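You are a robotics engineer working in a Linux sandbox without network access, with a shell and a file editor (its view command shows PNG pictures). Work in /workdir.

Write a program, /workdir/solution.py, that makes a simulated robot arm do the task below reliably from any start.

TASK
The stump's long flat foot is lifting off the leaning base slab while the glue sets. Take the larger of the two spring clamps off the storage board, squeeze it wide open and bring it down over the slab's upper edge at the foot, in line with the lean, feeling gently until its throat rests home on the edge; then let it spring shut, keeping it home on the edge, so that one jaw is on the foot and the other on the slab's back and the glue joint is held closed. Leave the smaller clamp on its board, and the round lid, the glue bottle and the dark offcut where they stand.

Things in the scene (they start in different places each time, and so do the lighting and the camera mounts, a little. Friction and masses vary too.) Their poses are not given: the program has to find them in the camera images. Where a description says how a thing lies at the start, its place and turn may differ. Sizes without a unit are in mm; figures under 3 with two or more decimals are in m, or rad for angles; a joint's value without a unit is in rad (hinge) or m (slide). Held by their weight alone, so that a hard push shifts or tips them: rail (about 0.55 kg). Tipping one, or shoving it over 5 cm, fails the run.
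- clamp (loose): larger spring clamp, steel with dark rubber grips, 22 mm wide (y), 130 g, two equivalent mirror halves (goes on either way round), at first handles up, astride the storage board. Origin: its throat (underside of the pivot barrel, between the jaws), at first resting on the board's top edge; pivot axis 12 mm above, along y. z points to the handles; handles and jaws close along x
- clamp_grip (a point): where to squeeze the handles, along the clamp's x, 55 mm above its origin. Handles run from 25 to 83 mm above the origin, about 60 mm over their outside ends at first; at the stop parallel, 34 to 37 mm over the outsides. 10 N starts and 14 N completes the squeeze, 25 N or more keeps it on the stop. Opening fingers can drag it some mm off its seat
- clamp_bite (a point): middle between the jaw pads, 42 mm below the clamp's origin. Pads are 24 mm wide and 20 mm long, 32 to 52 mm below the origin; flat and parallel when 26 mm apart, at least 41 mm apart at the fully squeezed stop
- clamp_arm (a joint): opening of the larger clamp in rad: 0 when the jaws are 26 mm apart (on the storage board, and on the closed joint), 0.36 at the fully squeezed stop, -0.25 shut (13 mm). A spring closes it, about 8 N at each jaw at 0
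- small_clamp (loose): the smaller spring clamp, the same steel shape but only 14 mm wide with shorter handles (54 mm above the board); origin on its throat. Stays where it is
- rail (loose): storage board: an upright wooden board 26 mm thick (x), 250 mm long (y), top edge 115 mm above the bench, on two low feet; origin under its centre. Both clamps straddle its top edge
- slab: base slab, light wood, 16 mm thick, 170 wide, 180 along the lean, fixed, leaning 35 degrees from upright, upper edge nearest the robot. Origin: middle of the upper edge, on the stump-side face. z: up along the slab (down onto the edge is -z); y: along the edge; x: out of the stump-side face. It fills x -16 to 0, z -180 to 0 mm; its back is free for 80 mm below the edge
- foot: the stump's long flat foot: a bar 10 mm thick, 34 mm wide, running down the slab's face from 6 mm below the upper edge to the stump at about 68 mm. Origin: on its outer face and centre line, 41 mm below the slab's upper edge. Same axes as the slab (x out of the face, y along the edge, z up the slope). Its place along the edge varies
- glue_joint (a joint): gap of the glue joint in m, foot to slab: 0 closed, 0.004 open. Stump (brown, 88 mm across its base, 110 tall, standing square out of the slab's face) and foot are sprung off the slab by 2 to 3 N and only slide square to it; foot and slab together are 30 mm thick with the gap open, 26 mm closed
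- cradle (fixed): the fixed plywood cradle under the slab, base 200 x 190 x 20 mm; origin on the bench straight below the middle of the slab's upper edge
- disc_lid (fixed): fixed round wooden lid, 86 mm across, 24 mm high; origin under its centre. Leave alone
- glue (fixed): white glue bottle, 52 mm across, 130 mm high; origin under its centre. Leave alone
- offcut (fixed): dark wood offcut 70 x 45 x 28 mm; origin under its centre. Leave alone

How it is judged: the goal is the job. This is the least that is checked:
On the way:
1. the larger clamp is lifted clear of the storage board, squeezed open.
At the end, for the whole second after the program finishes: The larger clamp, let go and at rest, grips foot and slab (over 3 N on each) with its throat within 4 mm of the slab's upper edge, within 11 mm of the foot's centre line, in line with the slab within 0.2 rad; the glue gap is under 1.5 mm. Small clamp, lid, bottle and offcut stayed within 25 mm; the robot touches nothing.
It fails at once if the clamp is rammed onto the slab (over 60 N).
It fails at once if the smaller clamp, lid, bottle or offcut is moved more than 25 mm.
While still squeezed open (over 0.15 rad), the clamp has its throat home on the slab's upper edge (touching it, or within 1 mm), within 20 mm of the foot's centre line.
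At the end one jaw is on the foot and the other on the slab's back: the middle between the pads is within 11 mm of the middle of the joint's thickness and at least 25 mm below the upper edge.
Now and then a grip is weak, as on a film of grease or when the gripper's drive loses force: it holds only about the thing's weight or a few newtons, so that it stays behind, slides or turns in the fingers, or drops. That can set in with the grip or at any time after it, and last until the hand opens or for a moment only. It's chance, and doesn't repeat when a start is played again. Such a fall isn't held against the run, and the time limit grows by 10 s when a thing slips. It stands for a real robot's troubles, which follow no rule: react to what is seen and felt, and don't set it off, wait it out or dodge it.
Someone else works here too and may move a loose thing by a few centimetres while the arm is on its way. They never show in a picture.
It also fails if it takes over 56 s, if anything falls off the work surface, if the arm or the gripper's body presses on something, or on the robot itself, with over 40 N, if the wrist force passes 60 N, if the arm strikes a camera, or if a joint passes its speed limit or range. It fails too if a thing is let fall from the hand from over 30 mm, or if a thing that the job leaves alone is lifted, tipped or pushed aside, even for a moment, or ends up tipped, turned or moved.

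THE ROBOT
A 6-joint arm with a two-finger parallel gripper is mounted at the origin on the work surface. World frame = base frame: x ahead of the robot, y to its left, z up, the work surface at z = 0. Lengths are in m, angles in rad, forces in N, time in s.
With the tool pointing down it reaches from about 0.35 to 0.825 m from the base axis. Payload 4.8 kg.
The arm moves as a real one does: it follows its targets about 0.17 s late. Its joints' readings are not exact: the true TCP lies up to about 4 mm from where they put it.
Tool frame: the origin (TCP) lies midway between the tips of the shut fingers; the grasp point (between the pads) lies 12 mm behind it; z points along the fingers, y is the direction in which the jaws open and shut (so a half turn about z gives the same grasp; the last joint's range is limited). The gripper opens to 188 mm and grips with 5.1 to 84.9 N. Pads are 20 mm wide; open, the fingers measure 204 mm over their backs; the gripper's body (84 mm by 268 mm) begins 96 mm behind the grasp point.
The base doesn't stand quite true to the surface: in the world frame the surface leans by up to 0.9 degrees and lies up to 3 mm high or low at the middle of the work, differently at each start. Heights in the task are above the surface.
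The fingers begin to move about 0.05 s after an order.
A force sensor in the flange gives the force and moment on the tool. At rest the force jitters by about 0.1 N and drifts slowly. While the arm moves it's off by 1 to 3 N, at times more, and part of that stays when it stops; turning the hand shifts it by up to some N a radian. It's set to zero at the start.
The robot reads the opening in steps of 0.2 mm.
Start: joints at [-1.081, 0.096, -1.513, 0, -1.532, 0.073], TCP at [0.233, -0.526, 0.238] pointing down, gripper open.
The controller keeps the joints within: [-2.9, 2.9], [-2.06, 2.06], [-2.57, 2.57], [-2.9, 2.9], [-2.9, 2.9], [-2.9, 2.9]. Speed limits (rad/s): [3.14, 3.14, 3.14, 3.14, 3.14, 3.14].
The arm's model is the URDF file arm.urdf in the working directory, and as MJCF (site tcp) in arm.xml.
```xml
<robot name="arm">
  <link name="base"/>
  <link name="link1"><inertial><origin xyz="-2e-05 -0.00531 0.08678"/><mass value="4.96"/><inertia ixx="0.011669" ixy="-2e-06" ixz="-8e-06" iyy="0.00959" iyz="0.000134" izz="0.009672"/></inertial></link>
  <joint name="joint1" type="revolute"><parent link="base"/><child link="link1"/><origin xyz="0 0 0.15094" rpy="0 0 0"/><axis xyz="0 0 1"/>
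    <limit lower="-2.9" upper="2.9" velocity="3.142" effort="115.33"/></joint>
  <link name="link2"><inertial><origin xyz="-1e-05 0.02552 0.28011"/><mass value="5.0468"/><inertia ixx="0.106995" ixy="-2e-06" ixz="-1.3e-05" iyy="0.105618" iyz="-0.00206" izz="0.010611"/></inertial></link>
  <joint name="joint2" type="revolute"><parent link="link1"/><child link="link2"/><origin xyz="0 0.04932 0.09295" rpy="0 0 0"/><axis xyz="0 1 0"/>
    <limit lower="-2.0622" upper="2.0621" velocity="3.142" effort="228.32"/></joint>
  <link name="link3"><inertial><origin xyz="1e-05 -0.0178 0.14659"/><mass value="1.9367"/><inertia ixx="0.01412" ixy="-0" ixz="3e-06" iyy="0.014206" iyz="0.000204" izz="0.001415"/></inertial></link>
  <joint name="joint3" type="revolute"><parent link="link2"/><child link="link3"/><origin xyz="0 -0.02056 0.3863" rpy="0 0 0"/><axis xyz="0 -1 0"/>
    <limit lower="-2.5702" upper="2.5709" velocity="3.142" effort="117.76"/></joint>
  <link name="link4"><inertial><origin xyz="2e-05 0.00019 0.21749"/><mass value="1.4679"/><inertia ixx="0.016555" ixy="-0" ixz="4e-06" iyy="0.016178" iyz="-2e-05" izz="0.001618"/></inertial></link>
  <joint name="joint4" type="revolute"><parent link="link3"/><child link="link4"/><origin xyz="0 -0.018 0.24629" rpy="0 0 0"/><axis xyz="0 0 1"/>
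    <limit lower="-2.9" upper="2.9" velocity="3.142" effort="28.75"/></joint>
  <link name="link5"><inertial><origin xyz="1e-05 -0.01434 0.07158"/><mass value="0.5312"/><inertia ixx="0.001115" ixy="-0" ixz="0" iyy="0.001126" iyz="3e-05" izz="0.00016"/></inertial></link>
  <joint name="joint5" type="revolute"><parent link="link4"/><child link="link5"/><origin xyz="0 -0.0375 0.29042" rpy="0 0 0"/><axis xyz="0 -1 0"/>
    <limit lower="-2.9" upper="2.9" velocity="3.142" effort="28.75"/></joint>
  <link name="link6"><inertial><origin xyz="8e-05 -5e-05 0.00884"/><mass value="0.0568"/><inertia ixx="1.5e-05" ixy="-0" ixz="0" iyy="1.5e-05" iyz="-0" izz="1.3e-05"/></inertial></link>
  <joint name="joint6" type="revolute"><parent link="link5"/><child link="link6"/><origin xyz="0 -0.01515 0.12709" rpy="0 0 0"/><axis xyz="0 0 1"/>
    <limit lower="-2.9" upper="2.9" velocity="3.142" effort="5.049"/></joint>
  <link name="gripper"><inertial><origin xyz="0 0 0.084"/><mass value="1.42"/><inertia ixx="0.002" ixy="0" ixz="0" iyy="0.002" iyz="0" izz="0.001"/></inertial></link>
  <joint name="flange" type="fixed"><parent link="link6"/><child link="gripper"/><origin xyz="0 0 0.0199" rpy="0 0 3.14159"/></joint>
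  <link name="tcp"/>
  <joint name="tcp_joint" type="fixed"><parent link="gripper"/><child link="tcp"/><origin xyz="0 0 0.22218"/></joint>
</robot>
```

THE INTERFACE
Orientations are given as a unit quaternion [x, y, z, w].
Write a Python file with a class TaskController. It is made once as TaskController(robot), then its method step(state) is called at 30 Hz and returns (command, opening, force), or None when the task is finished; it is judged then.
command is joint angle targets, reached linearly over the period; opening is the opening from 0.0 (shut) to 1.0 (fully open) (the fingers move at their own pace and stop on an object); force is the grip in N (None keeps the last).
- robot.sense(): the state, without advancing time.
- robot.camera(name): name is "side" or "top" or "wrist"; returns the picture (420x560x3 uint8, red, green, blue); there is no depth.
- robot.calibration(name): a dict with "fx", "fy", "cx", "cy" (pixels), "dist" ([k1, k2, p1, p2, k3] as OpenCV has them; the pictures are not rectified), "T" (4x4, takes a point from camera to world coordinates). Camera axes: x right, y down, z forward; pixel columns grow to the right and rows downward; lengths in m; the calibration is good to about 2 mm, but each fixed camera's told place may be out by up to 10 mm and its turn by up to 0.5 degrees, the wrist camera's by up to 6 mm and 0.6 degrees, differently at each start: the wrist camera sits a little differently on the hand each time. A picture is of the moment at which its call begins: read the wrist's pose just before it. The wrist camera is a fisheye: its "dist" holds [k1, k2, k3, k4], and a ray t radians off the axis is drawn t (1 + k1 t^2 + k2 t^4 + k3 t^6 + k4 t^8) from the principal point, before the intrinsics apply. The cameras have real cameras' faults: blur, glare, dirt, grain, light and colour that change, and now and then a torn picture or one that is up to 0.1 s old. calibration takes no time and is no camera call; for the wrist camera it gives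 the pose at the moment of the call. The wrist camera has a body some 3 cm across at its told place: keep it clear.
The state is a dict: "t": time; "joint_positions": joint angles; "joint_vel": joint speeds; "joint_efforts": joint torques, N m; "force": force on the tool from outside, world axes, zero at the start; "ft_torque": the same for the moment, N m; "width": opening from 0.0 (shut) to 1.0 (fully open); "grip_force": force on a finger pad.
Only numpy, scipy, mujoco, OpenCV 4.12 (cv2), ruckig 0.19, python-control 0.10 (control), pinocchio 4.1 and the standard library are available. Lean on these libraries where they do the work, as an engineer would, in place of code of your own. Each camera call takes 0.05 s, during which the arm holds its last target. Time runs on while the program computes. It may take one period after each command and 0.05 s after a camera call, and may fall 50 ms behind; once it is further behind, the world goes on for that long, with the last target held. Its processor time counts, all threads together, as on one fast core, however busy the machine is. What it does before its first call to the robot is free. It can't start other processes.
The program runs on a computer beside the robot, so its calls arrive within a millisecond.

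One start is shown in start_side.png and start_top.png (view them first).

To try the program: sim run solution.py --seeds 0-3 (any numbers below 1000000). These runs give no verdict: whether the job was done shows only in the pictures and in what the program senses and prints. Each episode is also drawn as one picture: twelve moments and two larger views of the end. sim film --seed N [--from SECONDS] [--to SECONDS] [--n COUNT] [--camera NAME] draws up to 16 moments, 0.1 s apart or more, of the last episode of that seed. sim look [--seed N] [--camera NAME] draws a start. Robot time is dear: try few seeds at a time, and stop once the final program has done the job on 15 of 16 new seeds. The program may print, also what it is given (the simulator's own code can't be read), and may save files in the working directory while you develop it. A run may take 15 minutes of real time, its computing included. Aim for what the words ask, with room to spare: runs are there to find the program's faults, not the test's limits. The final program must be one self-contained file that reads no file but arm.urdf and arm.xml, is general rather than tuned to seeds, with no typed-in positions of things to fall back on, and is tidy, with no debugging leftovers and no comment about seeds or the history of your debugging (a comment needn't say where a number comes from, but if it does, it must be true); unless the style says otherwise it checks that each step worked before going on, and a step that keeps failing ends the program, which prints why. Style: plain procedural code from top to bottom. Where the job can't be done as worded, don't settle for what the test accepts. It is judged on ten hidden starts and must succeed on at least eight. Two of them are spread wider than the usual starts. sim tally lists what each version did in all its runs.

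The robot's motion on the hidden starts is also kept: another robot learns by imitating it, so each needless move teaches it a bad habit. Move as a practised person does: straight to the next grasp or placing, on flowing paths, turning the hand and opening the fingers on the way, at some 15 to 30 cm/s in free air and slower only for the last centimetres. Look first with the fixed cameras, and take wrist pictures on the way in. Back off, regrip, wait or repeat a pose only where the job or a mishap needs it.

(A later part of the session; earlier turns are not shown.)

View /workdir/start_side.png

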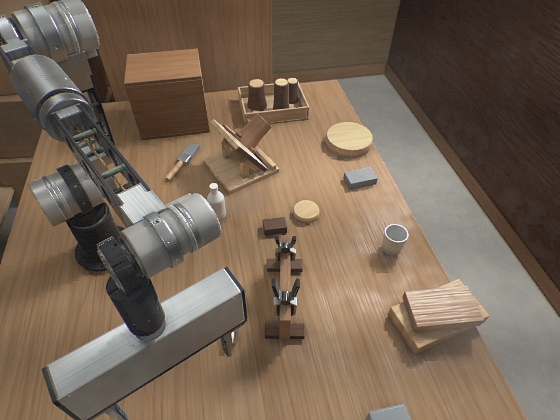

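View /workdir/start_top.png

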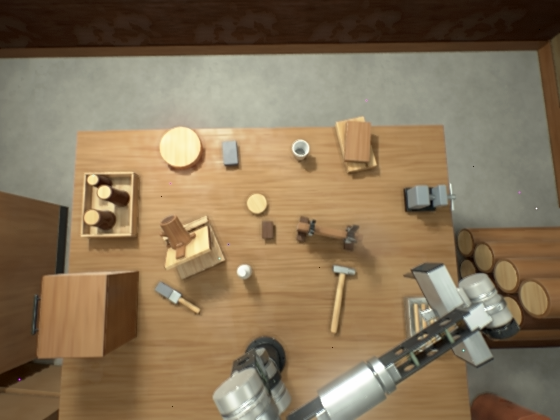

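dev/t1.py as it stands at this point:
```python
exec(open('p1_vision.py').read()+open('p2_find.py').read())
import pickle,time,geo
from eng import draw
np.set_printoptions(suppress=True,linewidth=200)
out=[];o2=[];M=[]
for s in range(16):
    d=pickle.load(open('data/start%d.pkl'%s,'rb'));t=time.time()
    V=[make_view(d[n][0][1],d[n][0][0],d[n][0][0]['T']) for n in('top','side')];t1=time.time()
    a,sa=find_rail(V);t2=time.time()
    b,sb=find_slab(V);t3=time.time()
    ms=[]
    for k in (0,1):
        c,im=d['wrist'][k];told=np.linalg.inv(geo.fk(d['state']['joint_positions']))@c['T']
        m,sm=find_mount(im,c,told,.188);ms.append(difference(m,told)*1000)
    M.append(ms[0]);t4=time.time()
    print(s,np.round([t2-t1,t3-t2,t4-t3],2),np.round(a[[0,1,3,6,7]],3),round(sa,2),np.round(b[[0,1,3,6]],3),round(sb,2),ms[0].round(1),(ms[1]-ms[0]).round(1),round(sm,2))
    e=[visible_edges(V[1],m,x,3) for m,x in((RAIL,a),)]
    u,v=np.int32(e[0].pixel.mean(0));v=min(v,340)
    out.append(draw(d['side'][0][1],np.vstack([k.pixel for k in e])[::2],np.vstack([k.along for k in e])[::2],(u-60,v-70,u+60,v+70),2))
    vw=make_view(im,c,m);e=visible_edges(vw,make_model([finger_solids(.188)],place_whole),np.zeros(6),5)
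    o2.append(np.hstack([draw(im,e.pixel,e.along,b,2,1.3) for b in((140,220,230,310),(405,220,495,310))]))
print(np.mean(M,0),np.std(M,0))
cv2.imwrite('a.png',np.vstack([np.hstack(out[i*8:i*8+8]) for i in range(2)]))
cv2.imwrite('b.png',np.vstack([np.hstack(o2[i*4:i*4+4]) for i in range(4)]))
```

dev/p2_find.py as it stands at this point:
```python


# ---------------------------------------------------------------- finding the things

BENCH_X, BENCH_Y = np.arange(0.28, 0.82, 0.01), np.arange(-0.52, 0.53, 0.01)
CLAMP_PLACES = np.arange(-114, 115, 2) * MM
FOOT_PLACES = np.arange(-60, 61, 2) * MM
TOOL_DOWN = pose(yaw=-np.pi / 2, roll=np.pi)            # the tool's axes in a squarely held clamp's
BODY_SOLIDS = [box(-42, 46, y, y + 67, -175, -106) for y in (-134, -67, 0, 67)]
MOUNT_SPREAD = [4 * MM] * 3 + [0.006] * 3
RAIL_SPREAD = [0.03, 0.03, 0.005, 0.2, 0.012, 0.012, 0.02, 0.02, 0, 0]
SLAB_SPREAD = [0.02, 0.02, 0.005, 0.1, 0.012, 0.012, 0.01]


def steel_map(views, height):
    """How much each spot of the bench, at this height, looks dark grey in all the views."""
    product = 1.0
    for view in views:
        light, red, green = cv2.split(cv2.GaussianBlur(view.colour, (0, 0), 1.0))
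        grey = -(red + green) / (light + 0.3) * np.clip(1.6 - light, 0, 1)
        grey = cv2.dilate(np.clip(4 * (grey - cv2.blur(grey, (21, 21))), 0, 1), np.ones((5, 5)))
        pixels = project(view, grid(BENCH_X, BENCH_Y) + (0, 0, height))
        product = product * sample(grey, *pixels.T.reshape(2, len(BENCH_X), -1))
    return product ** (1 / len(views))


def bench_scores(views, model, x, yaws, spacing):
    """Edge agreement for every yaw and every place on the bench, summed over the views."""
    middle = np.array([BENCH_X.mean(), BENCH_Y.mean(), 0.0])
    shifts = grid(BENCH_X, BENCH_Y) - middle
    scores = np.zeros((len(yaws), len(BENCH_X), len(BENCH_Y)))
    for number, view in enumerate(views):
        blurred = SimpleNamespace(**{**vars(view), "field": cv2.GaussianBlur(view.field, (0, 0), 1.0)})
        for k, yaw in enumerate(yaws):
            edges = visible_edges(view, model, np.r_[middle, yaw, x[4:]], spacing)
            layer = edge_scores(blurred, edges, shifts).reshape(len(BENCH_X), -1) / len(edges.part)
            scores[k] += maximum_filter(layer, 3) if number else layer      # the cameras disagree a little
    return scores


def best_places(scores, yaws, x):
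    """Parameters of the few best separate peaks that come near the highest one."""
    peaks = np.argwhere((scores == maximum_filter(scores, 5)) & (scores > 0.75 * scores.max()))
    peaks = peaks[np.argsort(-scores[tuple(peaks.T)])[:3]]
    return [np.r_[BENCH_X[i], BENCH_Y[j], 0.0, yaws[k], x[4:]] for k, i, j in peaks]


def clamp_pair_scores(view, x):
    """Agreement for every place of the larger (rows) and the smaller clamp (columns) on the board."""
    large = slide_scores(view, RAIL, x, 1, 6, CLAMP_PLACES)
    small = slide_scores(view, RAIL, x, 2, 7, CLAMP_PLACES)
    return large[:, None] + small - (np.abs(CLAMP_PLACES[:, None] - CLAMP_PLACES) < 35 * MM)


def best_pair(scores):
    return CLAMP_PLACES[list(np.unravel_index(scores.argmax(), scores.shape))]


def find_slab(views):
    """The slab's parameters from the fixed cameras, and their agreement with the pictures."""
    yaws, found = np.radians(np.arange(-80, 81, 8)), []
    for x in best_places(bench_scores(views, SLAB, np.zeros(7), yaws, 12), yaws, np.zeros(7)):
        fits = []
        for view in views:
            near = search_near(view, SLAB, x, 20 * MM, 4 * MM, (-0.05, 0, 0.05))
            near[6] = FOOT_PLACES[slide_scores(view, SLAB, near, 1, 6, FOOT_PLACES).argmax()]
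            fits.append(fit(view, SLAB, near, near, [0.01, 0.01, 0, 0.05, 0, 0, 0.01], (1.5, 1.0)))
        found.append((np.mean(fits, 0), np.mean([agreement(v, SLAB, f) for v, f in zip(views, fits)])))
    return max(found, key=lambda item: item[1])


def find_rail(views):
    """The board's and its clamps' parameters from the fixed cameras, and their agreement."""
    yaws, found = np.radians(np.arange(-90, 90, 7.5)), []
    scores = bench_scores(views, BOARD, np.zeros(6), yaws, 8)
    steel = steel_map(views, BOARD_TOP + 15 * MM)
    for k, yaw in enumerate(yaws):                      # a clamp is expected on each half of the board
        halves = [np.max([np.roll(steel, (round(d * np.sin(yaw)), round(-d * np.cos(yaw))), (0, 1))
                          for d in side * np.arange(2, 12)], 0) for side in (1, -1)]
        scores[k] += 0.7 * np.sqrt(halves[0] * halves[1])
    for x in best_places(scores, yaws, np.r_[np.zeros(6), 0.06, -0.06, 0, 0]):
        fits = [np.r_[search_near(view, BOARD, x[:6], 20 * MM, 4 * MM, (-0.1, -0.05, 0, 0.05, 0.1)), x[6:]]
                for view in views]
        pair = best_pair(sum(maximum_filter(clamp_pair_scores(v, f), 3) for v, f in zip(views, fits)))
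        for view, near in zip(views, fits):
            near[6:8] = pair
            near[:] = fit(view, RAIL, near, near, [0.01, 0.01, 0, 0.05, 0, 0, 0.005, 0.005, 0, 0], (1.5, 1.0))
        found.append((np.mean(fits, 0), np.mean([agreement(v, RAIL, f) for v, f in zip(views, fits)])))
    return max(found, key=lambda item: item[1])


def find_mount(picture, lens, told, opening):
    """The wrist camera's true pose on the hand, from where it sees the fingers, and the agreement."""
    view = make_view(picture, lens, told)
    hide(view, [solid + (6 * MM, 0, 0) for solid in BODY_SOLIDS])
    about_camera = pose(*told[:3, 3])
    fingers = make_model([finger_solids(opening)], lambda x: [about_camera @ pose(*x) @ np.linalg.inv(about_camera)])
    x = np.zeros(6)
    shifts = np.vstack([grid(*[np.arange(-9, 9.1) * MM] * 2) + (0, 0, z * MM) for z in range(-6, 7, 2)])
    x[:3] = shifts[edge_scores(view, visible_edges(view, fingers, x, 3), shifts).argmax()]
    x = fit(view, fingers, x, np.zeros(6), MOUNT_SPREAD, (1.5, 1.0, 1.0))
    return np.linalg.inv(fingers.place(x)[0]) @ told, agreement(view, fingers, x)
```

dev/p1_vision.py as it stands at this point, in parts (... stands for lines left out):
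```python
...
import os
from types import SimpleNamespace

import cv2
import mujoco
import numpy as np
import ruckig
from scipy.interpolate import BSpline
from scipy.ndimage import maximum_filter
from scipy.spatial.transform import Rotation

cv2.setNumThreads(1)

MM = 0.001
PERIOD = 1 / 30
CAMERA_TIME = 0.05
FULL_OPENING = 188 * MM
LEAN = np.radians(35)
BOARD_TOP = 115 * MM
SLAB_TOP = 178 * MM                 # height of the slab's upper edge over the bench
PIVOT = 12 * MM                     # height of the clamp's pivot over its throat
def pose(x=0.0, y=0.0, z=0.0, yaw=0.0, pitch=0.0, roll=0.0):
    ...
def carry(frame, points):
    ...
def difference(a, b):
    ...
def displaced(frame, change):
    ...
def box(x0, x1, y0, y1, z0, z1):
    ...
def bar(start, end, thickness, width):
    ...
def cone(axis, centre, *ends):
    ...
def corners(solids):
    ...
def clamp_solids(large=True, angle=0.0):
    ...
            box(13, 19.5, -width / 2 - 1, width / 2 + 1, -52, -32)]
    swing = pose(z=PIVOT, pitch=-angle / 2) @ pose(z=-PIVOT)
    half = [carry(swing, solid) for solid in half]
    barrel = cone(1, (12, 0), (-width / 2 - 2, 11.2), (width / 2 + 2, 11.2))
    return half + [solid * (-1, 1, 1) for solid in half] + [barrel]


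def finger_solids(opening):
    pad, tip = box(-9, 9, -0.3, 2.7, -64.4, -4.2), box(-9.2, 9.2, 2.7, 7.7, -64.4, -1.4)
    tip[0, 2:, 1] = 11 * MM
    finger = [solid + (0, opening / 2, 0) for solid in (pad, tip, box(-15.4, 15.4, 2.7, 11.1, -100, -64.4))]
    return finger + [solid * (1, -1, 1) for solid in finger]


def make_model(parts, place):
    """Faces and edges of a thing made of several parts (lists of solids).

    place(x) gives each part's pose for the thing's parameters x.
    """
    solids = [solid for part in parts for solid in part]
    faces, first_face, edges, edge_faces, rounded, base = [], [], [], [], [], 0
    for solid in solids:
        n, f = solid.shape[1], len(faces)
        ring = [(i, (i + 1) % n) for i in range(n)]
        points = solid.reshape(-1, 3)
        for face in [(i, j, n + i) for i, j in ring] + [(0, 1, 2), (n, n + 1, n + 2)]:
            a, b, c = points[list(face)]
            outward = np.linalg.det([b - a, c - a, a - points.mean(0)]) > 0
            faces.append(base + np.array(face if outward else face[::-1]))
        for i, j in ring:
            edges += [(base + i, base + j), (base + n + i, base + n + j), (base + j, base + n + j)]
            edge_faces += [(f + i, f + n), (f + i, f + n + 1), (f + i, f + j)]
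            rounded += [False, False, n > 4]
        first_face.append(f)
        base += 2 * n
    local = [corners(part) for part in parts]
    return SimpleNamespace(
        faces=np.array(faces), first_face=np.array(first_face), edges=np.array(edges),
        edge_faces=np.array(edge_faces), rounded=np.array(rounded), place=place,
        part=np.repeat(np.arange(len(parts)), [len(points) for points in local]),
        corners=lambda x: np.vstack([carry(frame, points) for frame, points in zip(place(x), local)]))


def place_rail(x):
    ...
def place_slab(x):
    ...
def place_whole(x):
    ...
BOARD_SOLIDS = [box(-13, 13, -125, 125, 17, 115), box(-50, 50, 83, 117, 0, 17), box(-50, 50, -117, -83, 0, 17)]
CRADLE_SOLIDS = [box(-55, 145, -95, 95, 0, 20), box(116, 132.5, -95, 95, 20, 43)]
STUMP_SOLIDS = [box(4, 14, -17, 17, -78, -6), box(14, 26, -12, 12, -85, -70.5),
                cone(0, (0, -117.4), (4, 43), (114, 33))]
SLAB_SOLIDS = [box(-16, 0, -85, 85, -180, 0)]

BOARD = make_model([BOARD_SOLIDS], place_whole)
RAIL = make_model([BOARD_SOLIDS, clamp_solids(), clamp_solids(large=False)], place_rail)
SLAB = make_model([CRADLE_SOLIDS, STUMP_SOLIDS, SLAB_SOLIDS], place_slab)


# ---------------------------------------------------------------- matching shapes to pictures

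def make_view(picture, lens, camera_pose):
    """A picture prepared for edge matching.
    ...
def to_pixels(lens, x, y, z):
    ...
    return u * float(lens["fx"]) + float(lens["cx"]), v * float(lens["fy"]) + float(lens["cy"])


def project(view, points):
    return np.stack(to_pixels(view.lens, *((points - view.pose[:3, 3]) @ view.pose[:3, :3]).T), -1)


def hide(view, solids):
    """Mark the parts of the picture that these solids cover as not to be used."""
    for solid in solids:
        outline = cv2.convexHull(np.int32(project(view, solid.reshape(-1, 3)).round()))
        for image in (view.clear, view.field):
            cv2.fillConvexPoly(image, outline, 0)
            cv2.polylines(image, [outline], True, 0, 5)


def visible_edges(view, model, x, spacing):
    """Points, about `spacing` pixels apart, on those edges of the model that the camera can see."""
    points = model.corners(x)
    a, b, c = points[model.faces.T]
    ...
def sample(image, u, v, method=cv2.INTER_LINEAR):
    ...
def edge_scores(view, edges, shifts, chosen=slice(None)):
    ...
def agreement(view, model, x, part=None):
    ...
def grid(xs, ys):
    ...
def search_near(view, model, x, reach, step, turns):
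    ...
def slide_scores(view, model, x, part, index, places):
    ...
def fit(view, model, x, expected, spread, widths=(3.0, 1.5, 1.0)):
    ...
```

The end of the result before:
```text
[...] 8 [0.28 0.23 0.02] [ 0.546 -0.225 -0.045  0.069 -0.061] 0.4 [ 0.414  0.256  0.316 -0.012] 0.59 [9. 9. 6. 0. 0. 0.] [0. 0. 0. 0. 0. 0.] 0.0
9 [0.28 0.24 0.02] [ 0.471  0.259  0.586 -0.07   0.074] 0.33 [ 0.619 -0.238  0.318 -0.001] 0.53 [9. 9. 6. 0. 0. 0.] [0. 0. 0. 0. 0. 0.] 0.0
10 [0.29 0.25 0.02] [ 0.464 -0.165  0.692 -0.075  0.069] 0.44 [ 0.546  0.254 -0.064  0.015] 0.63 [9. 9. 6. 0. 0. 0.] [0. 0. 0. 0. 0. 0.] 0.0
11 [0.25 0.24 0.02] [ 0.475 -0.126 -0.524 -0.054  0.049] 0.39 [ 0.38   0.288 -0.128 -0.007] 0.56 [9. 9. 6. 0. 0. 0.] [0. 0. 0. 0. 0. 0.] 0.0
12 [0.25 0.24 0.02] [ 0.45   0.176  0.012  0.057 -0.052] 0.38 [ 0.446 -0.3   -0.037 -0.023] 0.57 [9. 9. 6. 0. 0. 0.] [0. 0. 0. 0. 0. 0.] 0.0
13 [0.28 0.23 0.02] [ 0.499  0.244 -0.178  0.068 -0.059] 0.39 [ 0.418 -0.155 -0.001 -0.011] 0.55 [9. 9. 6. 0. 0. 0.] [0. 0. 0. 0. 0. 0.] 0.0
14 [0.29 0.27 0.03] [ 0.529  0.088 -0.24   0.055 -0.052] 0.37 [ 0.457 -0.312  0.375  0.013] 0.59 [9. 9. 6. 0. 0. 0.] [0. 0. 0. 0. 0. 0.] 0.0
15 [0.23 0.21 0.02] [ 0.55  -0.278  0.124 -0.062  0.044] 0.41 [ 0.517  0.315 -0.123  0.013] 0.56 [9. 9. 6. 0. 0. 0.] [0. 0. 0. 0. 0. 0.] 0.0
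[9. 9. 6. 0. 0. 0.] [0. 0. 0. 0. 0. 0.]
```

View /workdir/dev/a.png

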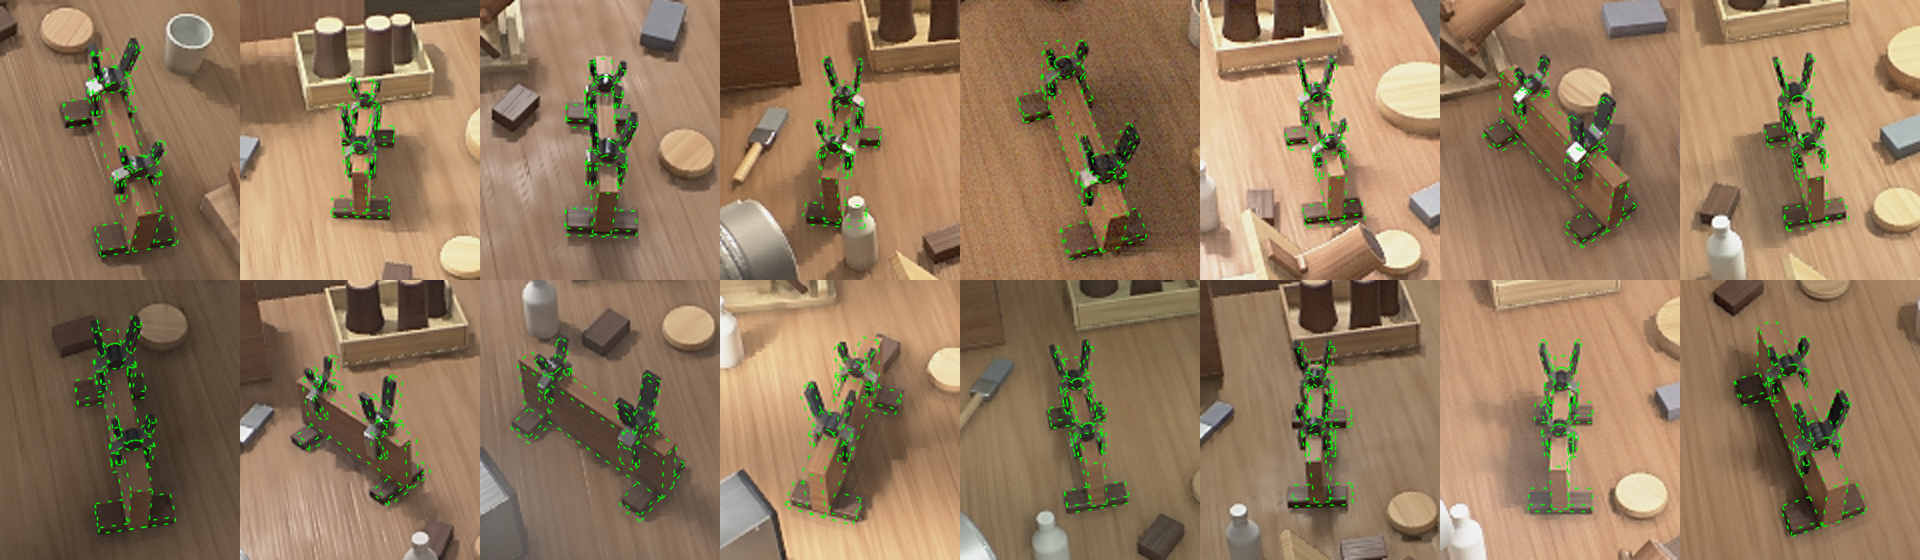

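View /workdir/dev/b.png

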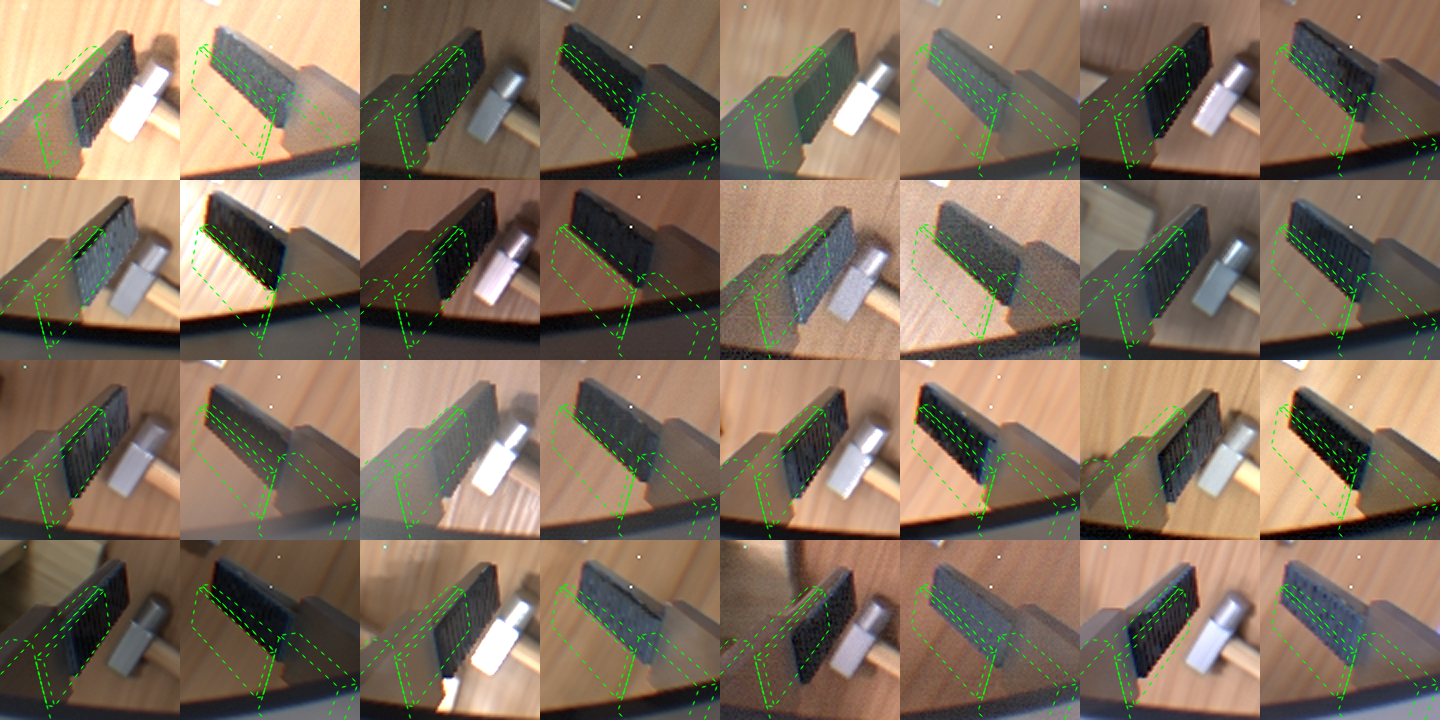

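```bash
cd /workdir/dev; export OMP_NUM_THREADS=1 OPENBLAS_NUM_THREADS=1; python3 - <<'E'
s=open('p2_find.py').read()
s=s.replace("BODY_SOLIDS = [box(-42, 46, y, y + 67, -175, -106) for y in (-134, -67, 0, 67)]\n","BODY_OUTLINE = np.int32([(0, 275), (150, 292), (280, 298), (430, 288), (560, 262), (560, 420), (0, 420)])\n")
s=s.replace("    hide(view, [solid + (6 * MM, 0, 0) for solid in BODY_SOLIDS])\n","    hide(view, [BODY_OUTLINE])\n")
open('p2_find.py','w').write(s)
s=open('p1_vision.py').read()
s=s.replace('''def hide(view, solids):
    """Mark the parts of the picture that these solids cover as not to be used."""
    for solid in solids:
        outline = cv2.convexHull(np.int32(project(view, solid.reshape(-1, 3)).round()))
        for image in (view.clear, view.field):
            cv2.fillConvexPoly(image, outline, 0)
            cv2.polylines(image, [outline], True, 0, 5)
''','''def outlines(view, solids):
    return [cv2.convexHull(np.int32(project(view, solid.reshape(-1, 3)).round())) for solid in solids]


def hide(view, polygons):
    """Mark these parts of the picture as not to be used."""
    for polygon in polygons:
        for image in (view.clear, view.field):
            cv2.fillPoly(image, [polygon], 0)
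            cv2.polylines(image, [polygon], True, 0, 4)
''')
open('p1_vision.py','w').write(s)
E
python3 t1.py | sed 's/.*\] 0\.[56][0-9]* \[/[/'
```

View /workdir/dev/b.png

```text
[ 2.6 -3.2  0.2 -2.8  3.8  5.3] [-0.  -0.1  0.2 -0.   0.  -0.5] 0.68
[ 1.6  2.4 -0.7 -2.4  4.4  3.9] [-0.  -0.1  0.1 -0.1 -0.1 -0.2] 0.68
[ 3.9 -2.4 -2.6  3.8  2.7 -4.7] [-0.1 -0.1  0.6 -0.  -0.6 -0. ] 0.6
[-0.9 -1.4  0.6 -0.8  4.2  3.3] [-0.  -0.   0.   0.1  0.  -0.1] 0.64
[-1.6 -1.7 -7.8 -1.8  3.5  4.7] [-0.2 -0.1  0.6 -0.2 -0.3 -0.1] 0.63
[-4.4 -3.  -3.7  1.7  0.1 -3.6] [-0.1  0.1  0.   0.3  0.4  0.2] 0.59
[-0.2 -3.2  0.9  0.1  4.3  2.8] [-0.1  0.2  0.9 -0.1 -0.4  1.5] 0.6
[-0.6  0.  -0.2 -1.   5.4  5.2] [-0.   0.1 -0.2  0.1  0.5  0.6] 0.64
[ 1.   0.6 -1.5  2.6  3.9 -4.4] [-0.1 -0.   0.7  0.  -0.5 -0.1] 0.69
[-0.2 -3.6  0.4  2.  -0.4  1.5] [-0.  -0.  -0.  -0.2  0.2  0.1] 0.59
[ 2.7  2.  -4.1 -3.3  3.3  3.3] [ 0.   0.1 -0.3 -0.4 -0.1  0.9] 0.71
[ 4.1 -2.8 -4.8  4.2  5.  -0.2] [-0.2 -0.   0.6 -0.1 -0.3 -0.1] 0.74
[-2.2 -1.2  1.4 -1.8  2.5 -1.2] [ 0.  -0.   0.1  0.1 -0.1 -0.3] 0.68
[-0.1 -4.4  1.7  4.2 -0.9 -1.9] [ 0.  0. -0.  0.  0. -0.] 0.62
[ 2.3 -2.9 -1.1 -0.5  1.6  0.6] [-0.2 -0.   0.8  0.6 -0.6 -0.3] 0.56
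[-1.7  3.6  1.3 -2.1  7.3 -0.6] [-0.2 -0.1  0.6  0.  -0.4 -0. ] 0.66
[ 0.40457017 -1.32325023 -1.24297798  0.11662215  3.16878037  0.87821452] [2.26847689 2.30041893 2.59640386 2.49993667 2.13696524 3.27311102]
```

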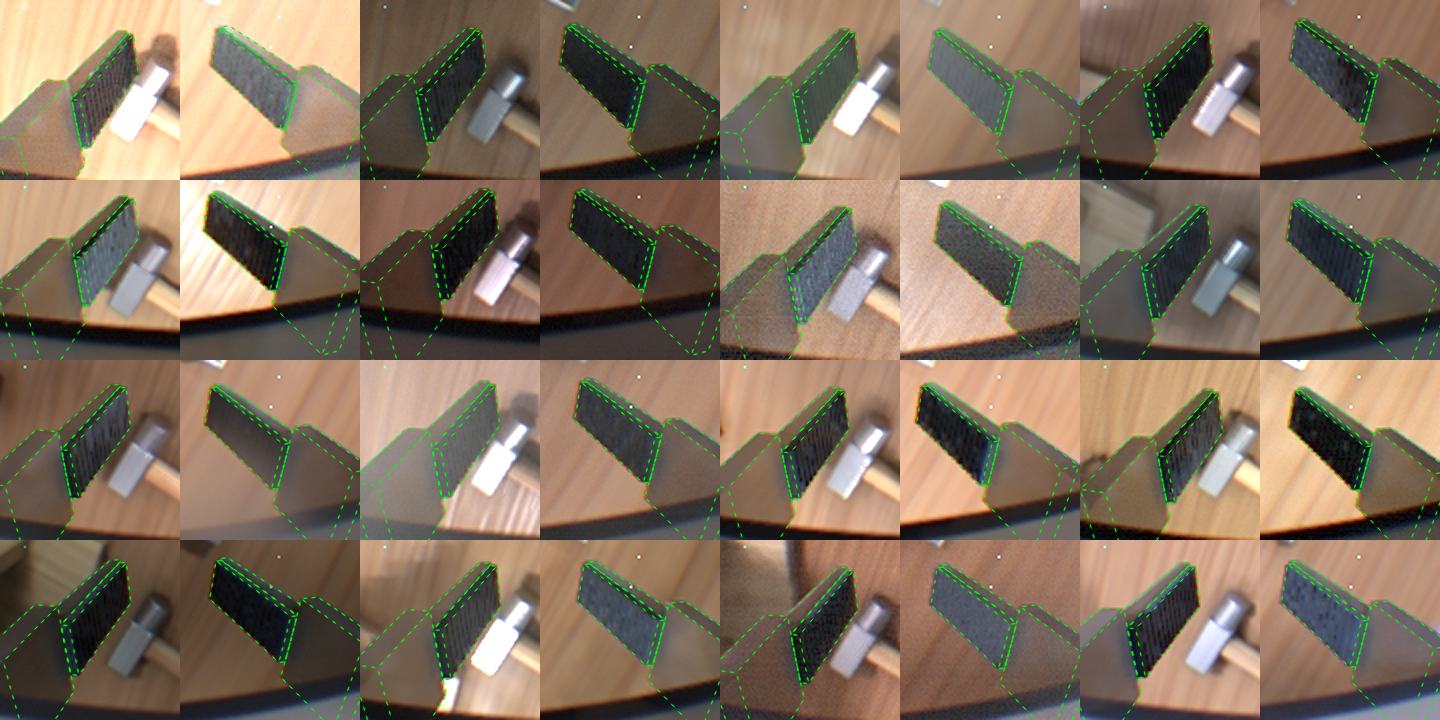

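```bash
cd /workdir/dev; python3 - <<'E'
s=open('p1_vision.py').read()
a=s.index('def finger_solids');b=s.index('def make_model')
s=s[:a]+'''def finger_solids(opening):
    pad, tip = box(-0.3, 2.7, -9, 9, 3, 63), box(2.7, 7.7, -9.2, 9.2, 0, 63)
    tip[1, 1:3, 0] = 11 * MM
    finger = [solid + (opening / 2, 0, 0) for solid in (pad, tip, box(2.7, 11.1, -15.4, 15.4, 63, 100))]
    return finger + [solid * (-1, 1, 1) for solid in finger]


'''+s[b:]
s=s.replace("from scipy.interpolate import BSpline\n","from scipy.interpolate import BPoly, interp1d\n")
s=s.replace('''SLAB = make_model(''','''HELD = make_model([clamp_solids(angle=0.36), finger_solids(35.5 * MM)], lambda x: (pose(*x), pose()))
SLAB = make_model(''')
open('p1_vision.py','w').write(s)
s=open('p2_find.py').read()
s=s.replace("TOOL_DOWN = pose(yaw=-np.pi / 2, roll=np.pi)            # the tool's axes in a squarely held clamp's\n","")
s+='''

def track_rail(view, x):
    """The board and clamps in a wrist picture, starting from the estimate x, and the agreement."""
    best = x, 0.0
    for model, reach, step, turns in ((RAIL, 21 * MM, 3 * MM, [0]), (BOARD, 72 * MM, 4 * MM, np.arange(-6, 7) * 0.06)):
        size = len(x) if model is RAIL else 6
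        near = np.r_[search_near(view, model, x[:size], reach, step, turns), x[size:]]
        change = np.abs(CLAMP_PLACES - x[6])[:, None] + np.abs(CLAMP_PLACES - x[7])
        near[6:8] = best_pair(clamp_pair_scores(view, near) - change)
        near = fit(view, RAIL, near, np.r_[near[:4], 0, 0, near[6:]], RAIL_SPREAD)
        score = min(agreement(view, RAIL, near, 0), agreement(view, RAIL, near, 1))
        best = max(best, (near, score), key=lambda item: item[1])
        if score > 0.4:
            break
    return best


def track_slab(view, x):
    """The slab and foot in a wrist picture, starting from the estimate x, and the agreement."""
    near = search_near(view, SLAB, x, 24 * MM, 3 * MM, [0])
    near = fit(view, SLAB, near, np.r_[near[:4], 0, 0, x[6]], SLAB_SPREAD)
    return near, agreement(view, SLAB, near)


def track_held(view, x):
    """The clamp's pose in the hand from a wrist picture (in the hand's frame), and the agreement."""
    near = fit(view, HELD, x, x, [1 * MM, 5 * MM, 2 * MM, 0, 0, 0.05], (2.0, 1.0))
    return near, agreement(view, HELD, near, 0)
'''
open('p2_find.py','w').write(s)
E
cat > p3_arm.py <<'E'


# ---------------------------------------------------------------- the arm
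# The "hand" frame has its origin at the TCP and the axes of a squarely held clamp:
# the fingers close along x, z points back toward the wrist, and the camera is on the -y side.

ARM = mujoco.MjModel.from_xml_path(os.path.join(os.path.dirname(os.path.abspath(__file__)), "arm.xml"))
ARM_DATA = mujoco.MjData(ARM)
TOOL_TO_HAND = pose(yaw=-np.pi / 2, roll=np.pi)
JOINT_RANGE = np.array([2.9, 2.06, 2.57, 2.9, 2.9, 2.9]) - 0.03
JOINT_SPEED = 2.2


class Failure(Exception):
    """A step could not be done; the message says why."""


def hand_pose(joints):
    ARM_DATA.qpos[:] = joints
    mujoco.mj_kinematics(ARM, ARM_DATA)
    tool = pose(*ARM_DATA.site_xpos[0])
    tool[:3, :3] = ARM_DATA.site_xmat[0].reshape(3, 3)
    return tool @ TOOL_TO_HAND


def solve_joints(hand, joints):
    """The joint angles for a hand pose that lie nearest the given ones."""
    joints, jacobian = np.array(joints, float), np.zeros((6, 6))
    for _ in range(40):
        error = difference(hand, hand_pose(joints))
        if np.abs(error).max() < 1e-5:
            break
        mujoco.mj_comPos(ARM, ARM_DATA)
        mujoco.mj_jacSite(ARM, ARM_DATA, jacobian[:3], jacobian[3:], 0)
        step = np.linalg.solve(jacobian.T @ jacobian + 1e-5 * np.eye(6), jacobian.T @ error)
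        joints += step * min(1.0, 0.3 / np.abs(step).max())
    return joints


def order(arm, hand):
    """The command that sends the hand to a pose, within the joints' ranges and speeds."""
    step = np.clip(solve_joints(hand, arm.joints), -JOINT_RANGE, JOINT_RANGE) - arm.joints
    arm.joints = arm.joints + step * min(1.0, JOINT_SPEED * PERIOD / (np.abs(step).max() + 1e-9))
    arm.target = hand
    return arm.joints, arm.opening / FULL_OPENING, arm.grip


def here(arm):
    return hand_pose(arm.state["joint_positions"])


def width(arm):
    return arm.state["width"] * FULL_OPENING


def fixed_views(arm):
    lenses = {name: arm.robot.calibration(name) for name in ("top", "side")}
    return [make_view(arm.robot.camera(name), lens, lens["T"]) for name, lens in lenses.items()]


def wrist_view(arm):
    """A wrist picture in the hand's frame, and the hand's pose when it was taken."""
    arm.state = arm.robot.sense()
    view = make_view(arm.robot.camera("wrist"), arm.lens, arm.mount)
    hide(view, [BODY_OUTLINE])
    return view, here(arm)


def make_route(start, goal, rise, descent, reach):
    """A flowing route: straight out along the start's z, over an arch, straight in along the goal's z.

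    Returns the pose as a function of the distance travelled, and the length.
    """
    (a, up), (b, back) = (start[:3, 3], start[:3, 2]), (goal[:3, 3], goal[:3, 2])
    arch = np.array([a + rise * up, a + (rise + reach[0]) * up, b + (descent + reach[1]) * back, b + descent * back])
    points = np.vstack([a - 1e-6 * up, BPoly(arch[:, None], [0, 1])(np.linspace(0, 1, 80)), b])
    distance = np.r_[0, np.linalg.norm(np.diff(points, axis=0), axis=1).cumsum()]
    place = interp1d(distance, points, axis=0, fill_value="extrapolate")
    turn = difference(goal, start)[3:]

    def route(travelled):
        u = np.clip((travelled - rise) / (0.92 * (distance[-2] - rise)), 0, 1)
        return displaced(start, np.r_[place(travelled) - a, turn * u * u * (3 - 2 * u)])

    return route, distance[-1]


def follow(arm, route, length, speed, aim=None, look=None, overrun=0.0):
    """Move the hand along a route, yielding (command, distance left) each period.

    speed(left) limits the pace. aim() is the latest goal, toward which the route is bent smoothly.
    look(left) says when a picture is wanted and returns the function that takes it.
    """
    planner, plan, motion = ruckig.Ruckig(7), ruckig.Trajectory(7), ruckig.InputParameter(7)
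    motion.synchronization = ruckig.Synchronization.No
    motion.current_position = [0.0] * 7
    motion.max_acceleration = [0.8] + [0.5] * 3 + [2.0] * 3
    motion.max_jerk = [6.0] + [3.0] * 3 + [12.0] * 3
    end, last_picture, picture, lead = route(length), -np.inf, None, 0.0
    while True:
        left = length - motion.current_position[0]
        # A picture holds the arm's target still, so half of that time is made up on either side of it.
        if picture:
            picture()
            last_picture, picture, lead = arm.state["t"], None, CAMERA_TIME / 2
        else:
            picture = look(left) if look and arm.state["t"] - last_picture > 0.2 else None
            lead = CAMERA_TIME / 2 if picture else 0.0
        motion.target_position = [length + overrun, *(difference(aim(), end) if aim else np.zeros(6))]
        motion.max_velocity = [max(speed(left), 1e-4)] + [0.12] * 3 + [0.6] * 3
        planner.calculate(motion, plan)
        motion.current_position, motion.current_velocity, motion.current_acceleration = plan.at_time(PERIOD + lead)
        yield order(arm, displaced(route(motion.current_position[0]), np.array(motion.current_position[1:]))), left
        if plan.duration < PERIOD:
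            return
E
cat > p4_job.py <<'E'


# ---------------------------------------------------------------- the job

GRASP_HEIGHT = 43 * MM
READY_OPENING = 110 * MM
CRUISE = 0.28


def clamp_on_rail(x):
    return place_rail(x)[1]


def seat_on_slab(x):
    return place_slab(x)[1] @ pose(x=-1.5 * MM)


def easier_way_round(arm, frame, hand_in_frame):
    options = []
    for flip in (pose(), pose(yaw=np.pi)):
        goal, joints = frame @ flip @ hand_in_frame, arm.joints
        change = difference(goal, arm.target)
        for share in np.linspace(0.2, 1, 5):
            joints = solve_joints(displaced(arm.target, change * share), joints)
        options.append((np.linalg.norm(change[3:]) + 10 * np.any(np.abs(joints) > JOINT_RANGE - 0.2), flip))
    return min(options, key=lambda item: item[0])[1]


def job(arm):
    views = fixed_views(arm)
    arm.lens = arm.robot.calibration("wrist")
    told = np.linalg.inv(hand_pose(arm.robot.sense()["joint_positions"])) @ arm.lens["T"]
    arm.mount, score = find_mount(arm.robot.camera("wrist"), arm.lens, told, width(arm))
    rail, s1 = find_rail(views)
    slab, s2 = find_slab(views)
    print(score, rail, s1, slab, s2)
    rails, slabs = [rail], [slab]

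    def look_rail():
        view, hand = wrist_view(arm)
        hide(view, outlines(view, finger_solids(width(arm))))
        view.pose = hand @ view.pose
        x, score = track_rail(view, np.median(rails[-3:], 0))
        if score > 0.25:
            rails.append(x)

    grasp = easier_way_round(arm, clamp_on_rail(rail), pose()) @ pose(z=GRASP_HEIGHT)
    aim = lambda: clamp_on_rail(np.median(rails[-3:], 0)) @ grasp
    route, length = make_route(arm.target, aim(), 0, 0.06, (0.06, 0.14))
    arm.opening = READY_OPENING
    for command, left in follow(arm, route, length, lambda left: np.interp(left, [0.04, 0.2], [0.09, CRUISE]), aim,
                                lambda left: look_rail if 0.01 < left < 0.3 else None):
        yield command
    print("at clamp", arm.state["t"])
    arm.grip = 40
    start = arm.target
    for k in range(45):
        arm.opening = max(arm.opening - (4 if arm.opening > 0.07 else 1.5) * MM, 0)
        yield order(arm, start)
    print("squeezed", arm.state["t"], width(arm))
    held = np.linalg.inv(here(arm)) @ clamp_on_rail(np.median(rails[-3:], 0)) @ grasp @ pose(z=-GRASP_HEIGHT)
    helds = [np.r_[0, held[1, 3], held[2, 3], 0, 0, 0]]

    def look_slab():
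        view, hand = wrist_view(arm)
        x, score = track_held(view, np.median(helds[-3:], 0))
        helds.append(x)
        hide(view, outlines(view, finger_solids(width(arm)) + [carry(pose(*x), s) for s in clamp_solids(angle=0.36)]))
        view.pose = hand @ view.pose
        x, score = track_slab(view, np.median(slabs[-3:], 0))
        if score > 0.25:
            slabs.append(x)

    flip = easier_way_round(arm, seat_on_slab(slab), pose(z=GRASP_HEIGHT))
    aim = lambda: seat_on_slab(np.median(slabs[-3:], 0)) @ flip @ np.linalg.inv(pose(*np.median(helds[-3:], 0)))
    route, length = make_route(arm.target, aim(), 0.06, 0.07, (0.11, 0.12))
    forces = []
    for command, left in follow(arm, route, length, lambda left: np.interp(left, [0.008, 0.02, 0.07, 0.2], [0.008, 0.05, 0.07, CRUISE]), aim,
                                lambda left: look_slab if 0.02 < left < 0.3 else None, 0.012):
        yield command
        forces.append(arm.state["force"] @ arm.target[:3, 2])
        if left < 0.07 and forces[-1] - np.median(forces[-12:]) > 4:
            break
    print("touch", arm.state["t"], left, difference(here(arm), aim()))
    zero = np.median(forces[-12:])
    axis = arm.target[:3, 2]
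    def press():
        return displaced(arm.target, np.r_[axis * np.clip((arm.state["force"] @ axis - zero - 8) * 0.3 * MM, -0.01, 0.01) * PERIOD, 0, 0, 0])
    arm.target = displaced(arm.target, np.r_[axis * ((here(arm) - arm.target)[:3, 3] @ axis) * 0.7, 0, 0, 0])
    for k in range(20):
        yield order(arm, press())
    print("open", arm.state["t"])
    arm.opening = width(arm)
    for k in range(50):
        arm.opening += 0.8 * MM
        yield order(arm, press() if width(arm) < 0.06 else arm.target)
    arm.opening = 0.09
    for k in range(5):
        yield order(arm, arm.target)
    start = arm.target
    for command, left in follow(arm, lambda s: start @ pose(z=s), 0.07, lambda left: 0.2):
        yield command
    for k in range(10):
        yield order(arm, arm.target)
    wrist_view(arm)


class TaskController:
    def __init__(self, robot):
        self.arm = SimpleNamespace(robot=robot, state=None, opening=FULL_OPENING, grip=40.0)
        self.commands = job(self.arm)

    def step(self, state):
        if self.arm.state is None:
            self.arm.joints = np.array(state["joint_positions"])
            self.arm.target = hand_pose(self.arm.joints)
        self.arm.state = state
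        try:
            return next(self.commands, None)
        except Failure as failure:
            print("Stopped:", failure)
            return None
E
cat > wrap.py <<'E'
import sys,pickle,time,importlib.util,numpy as np,os
np.set_printoptions(precision=4,suppress=True,linewidth=200)
sp=importlib.util.spec_from_file_location('sol','/workdir/solution.py');S=importlib.util.module_from_spec(sp);sp.loader.exec_module(S)
LOG=dict(steps=[],pics=[],calls=[])
def hook(n):
    f=getattr(S,n)
    def g(*a,**k):
        t=time.process_time();r=f(*a,**k)
        v=a[0] if hasattr(a[0],'pose') else None
        LOG['calls'].append(dict(name=n,pic=len(LOG['pics'])-1,pose=None if v is None else v.pose.copy(),args=[np.array(x) for x in a[1:] if isinstance(x,(np.ndarray,float))],r=r,cpu=time.process_time()-t));return r
    setattr(S,n,g)
for n in dir(S):
    if n.startswith(('track_','find_')):hook(n)
class P:
    def __init__(s,r):s.r=r
    def sense(s):return s.r.sense()
    def calibration(s,n):return s.r.calibration(n)
    def camera(s,n):
        st=s.r.sense();c=s.r.calibration(n);im=s.r.camera(n);LOG['pics'].append((n,st,c,im));return im
def save():
    pickle.dump(LOG,open('/workdir/dev/data/last_%d.pkl'%os.getpid(),'wb'))
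class TaskController:
    def __init__(s,r):s.c=S.TaskController(P(r));s.n=0
    def step(s,st):
        try:c=s.c.step(st)
        except Exception:
            import traceback;traceback.print_exc(file=sys.stdout);c=None
        LOG['steps'].append((st,c));s.n+=1
        if c is None or (np.linalg.norm(st['force'])>35 and s.n%3==0):save()
        return c
E
cat > go.sh <<'E'
#!/bin/bash
# usage: go.sh wrapper seeds...
cd /workdir; cat dev/p1_vision.py dev/p2_find.py dev/p3_arm.py dev/p4_job.py > solution.py
w=$1; shift
for s in "$@"; do sim run dev/$w.py --seeds $s | grep -v '^1 run'; f=$(ls dev/data/last_*.pkl 2>/dev/null|head -1); [ -n "$f" ] && mv $f dev/data/run$s.pkl; done
E
chmod +x go.sh; cat > plot.py <<'E'
import sys,pickle,numpy as np,matplotlib;matplotlib.use('Agg');import matplotlib.pyplot as plt
sys.path.insert(0,'/workdir');import solution as S
np.set_printoptions(precision=1,suppress=True,linewidth=200)
L=pickle.load(open('data/run%s.pkl'%sys.argv[1],'rb'));st=[s for s in L['steps'] if s[1] is not None]
t=np.array([s['t'] for s,c in st]);H=np.array([S.hand_pose(s['joint_positions']) for s,c in st]);C=np.array([S.hand_pose(c[0]) for s,c in st])
F=np.einsum('nij,ni->nj',H[:,:3,:3],[s['force'] for s,c in st]);M=np.einsum('nij,ni->nj',H[:,:3,:3],[s['ft_torque'] for s,c in st])
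f,a=plt.subplots(6,1,figsize=(16,13),sharex=True)
a[0].plot(t[1:],np.linalg.norm(np.diff(H[:,:3,3],axis=0),axis=1)/np.diff(t),'.-');a[0].set_ylabel('speed')
a[1].plot(t,np.einsum('nij,ni->nj',H[:,:3,:3],(C-H)[:,:3,3])*1000);a[1].set_ylim(-6,6);a[1].set_ylabel('cmd-meas')
a[2].plot(t,F);a[2].set_ylabel('F hand');a[3].plot(t,M);a[3].set_ylabel('M')
a[4].plot(t,[s['width']*188 for s,c in st],t,[c[1]*188 for s,c in st],t,[s['grip_force'] for s,c in st]);a[4].set_ylim(0,115)
a[5].plot(t,H[:,2,3]*1000);a[5].set_ylabel('z')
for x in a:x.grid()
if len(sys.argv)>2:a[0].set_xlim(float(sys.argv[2]),float(sys.argv[3]))
plt.tight_layout();plt.savefig('a.png',dpi=90)
if len(sys.argv)<3:
  for c in L['calls']:
    if c['name'].startswith('track'):print(c['name'],round(L['pics'][c['pic']][1]['t'],2),c['r'][0]*1000,round(c['r'][1],2),round(c['cpu'],3))
E
./go.sh wrap 0; python3 plot.py 0
```

View /workdir/dev/a.png

```text
seed 0: ran (16.22 s, 0.49 s of it while the program computed)
  peaks (forces smoothed over 0.04 s; joint_speed as a share of its limit): {'wrist_N': 29.08, 'joint_speed': 0.53}
  printed:
    0.6857595044513082 [ 0.6431 -0.2839  0.     -0.081   0.      0.      0.064  -0.0706  0.      0.    ] 0.4428934030879539 [ 0.4504  0.1781  0.     -0.1508  0.      0.      0.0151] 0.5857132379761262
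    at clamp 3.925
    squeezed 5.425 0.03348350340136054
    touch 11.275 -0.004971666713382228 [ 0.0019 -0.0002 -0.0031  0.0001  0.0005  0.0001]
    open 11.9417
seed 0 drawn, picture: /workdir/pics/film_18_0.png
track_rail 2.11 [ 655.4 -277.6   -1.2  -90.2   -0.6    4.7   65.9  -68.2    0.     0. ] 0.42 0.032
track_rail 2.36 [ 645.7 -280.9   -2.2  -71.5   -4.4    6.2   65.2  -68.7    0.     0. ] 0.43 0.031
track_rail 2.61 [ 654.4 -274.    -4.4  -80.8   -1.7    4.8   65.   -69.5    0.     0. ] 0.41 0.032
track_rail 2.86 [ 645.1 -281.3   -3.1  -72.2   -0.8    2.5   65.4  -69.4    0.     0. ] 0.42 0.028
track_rail 3.11 [ 644.8 -282.5   -3.8  -70.9    0.1    2.4   67.   -68.1    0.     0. ] 0.48 0.036
track_rail 3.36 [ 644.1 -281.8   -3.3  -77.2    0.5    4.4   66.4  -68.4    0.     0. ] 0.43 0.043
track_rail 3.61 [ 644.3 -282.    -3.   -76.4   -1.1    3.4   66.4  -68.6    0.     0. ] 0.42 0.042
track_held 7.12 [ -0.1   1.3 -46.6   0.    0.    9.5] 0.49 0.008
track_slab 7.12 [ 425.6  179.    -0.8 -129.8    5.1    6.2   16.8] 0.28 0.012
track_held 7.38 [ -0.1   1.2 -46.2   0.    0.   11.6] 0.48 0.008
track_slab 7.38 [ 420.4  186.6   -1.5 -102.     8.1    2.9   20.2] 0.14 0.012
track_held 7.62 [  0.    1.4 -47.    0.    0.    3.8] 0.47 0.008
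track_slab 7.62 [ 447.9  176.1    1.3 -140.     9.9    2.9   14.9] 0.47 0.008
track_held 7.88 [  0.1   1.2 -46.9   0.    0.    3.2] 0.43 0.008
track_slab 7.88 [ 445.9  176.     1.2 -140.7   17.4    2.7   15.7] 0.61 0.008
track_held 8.12 [ -0.    1.4 -47.5   0.    0.    1.6] 0.45 0.012
track_slab 8.12 [ 447.4  181.8   -4.3 -138.6    9.2    3.8   15.8] 0.6 0.012
track_held 8.38 [  0.    1.4 -47.4   0.    0.    4.5] 0.44 0.011
track_slab 8.38 [ 447.   175.6    1.4 -142.8   10.7    2.9   15.8] 0.61 0.012
track_held 8.62 [ -0.    1.4 -47.6   0.    0.    1.8] 0.46 0.012
track_slab 8.62 [ 448.7  175.3   -0.6 -141.6   12.1    2.9   15.5] 0.61 0.014
track_held 8.88 [ -0.    1.5 -47.7   0.    0.    3.8] 0.44 0.008
track_slab 8.88 [ 447.2  175.7    1.1 -141.3   11.6    4.3   15.9] 0.61 0.008
track_held 9.12 [ -0.    1.3 -47.7   0.    0.    1.6] 0.45 0.008
track_slab 9.12 [ 447.3  175.7    1.3 -141.    11.     4.9   16.1] 0.62 0.008
```

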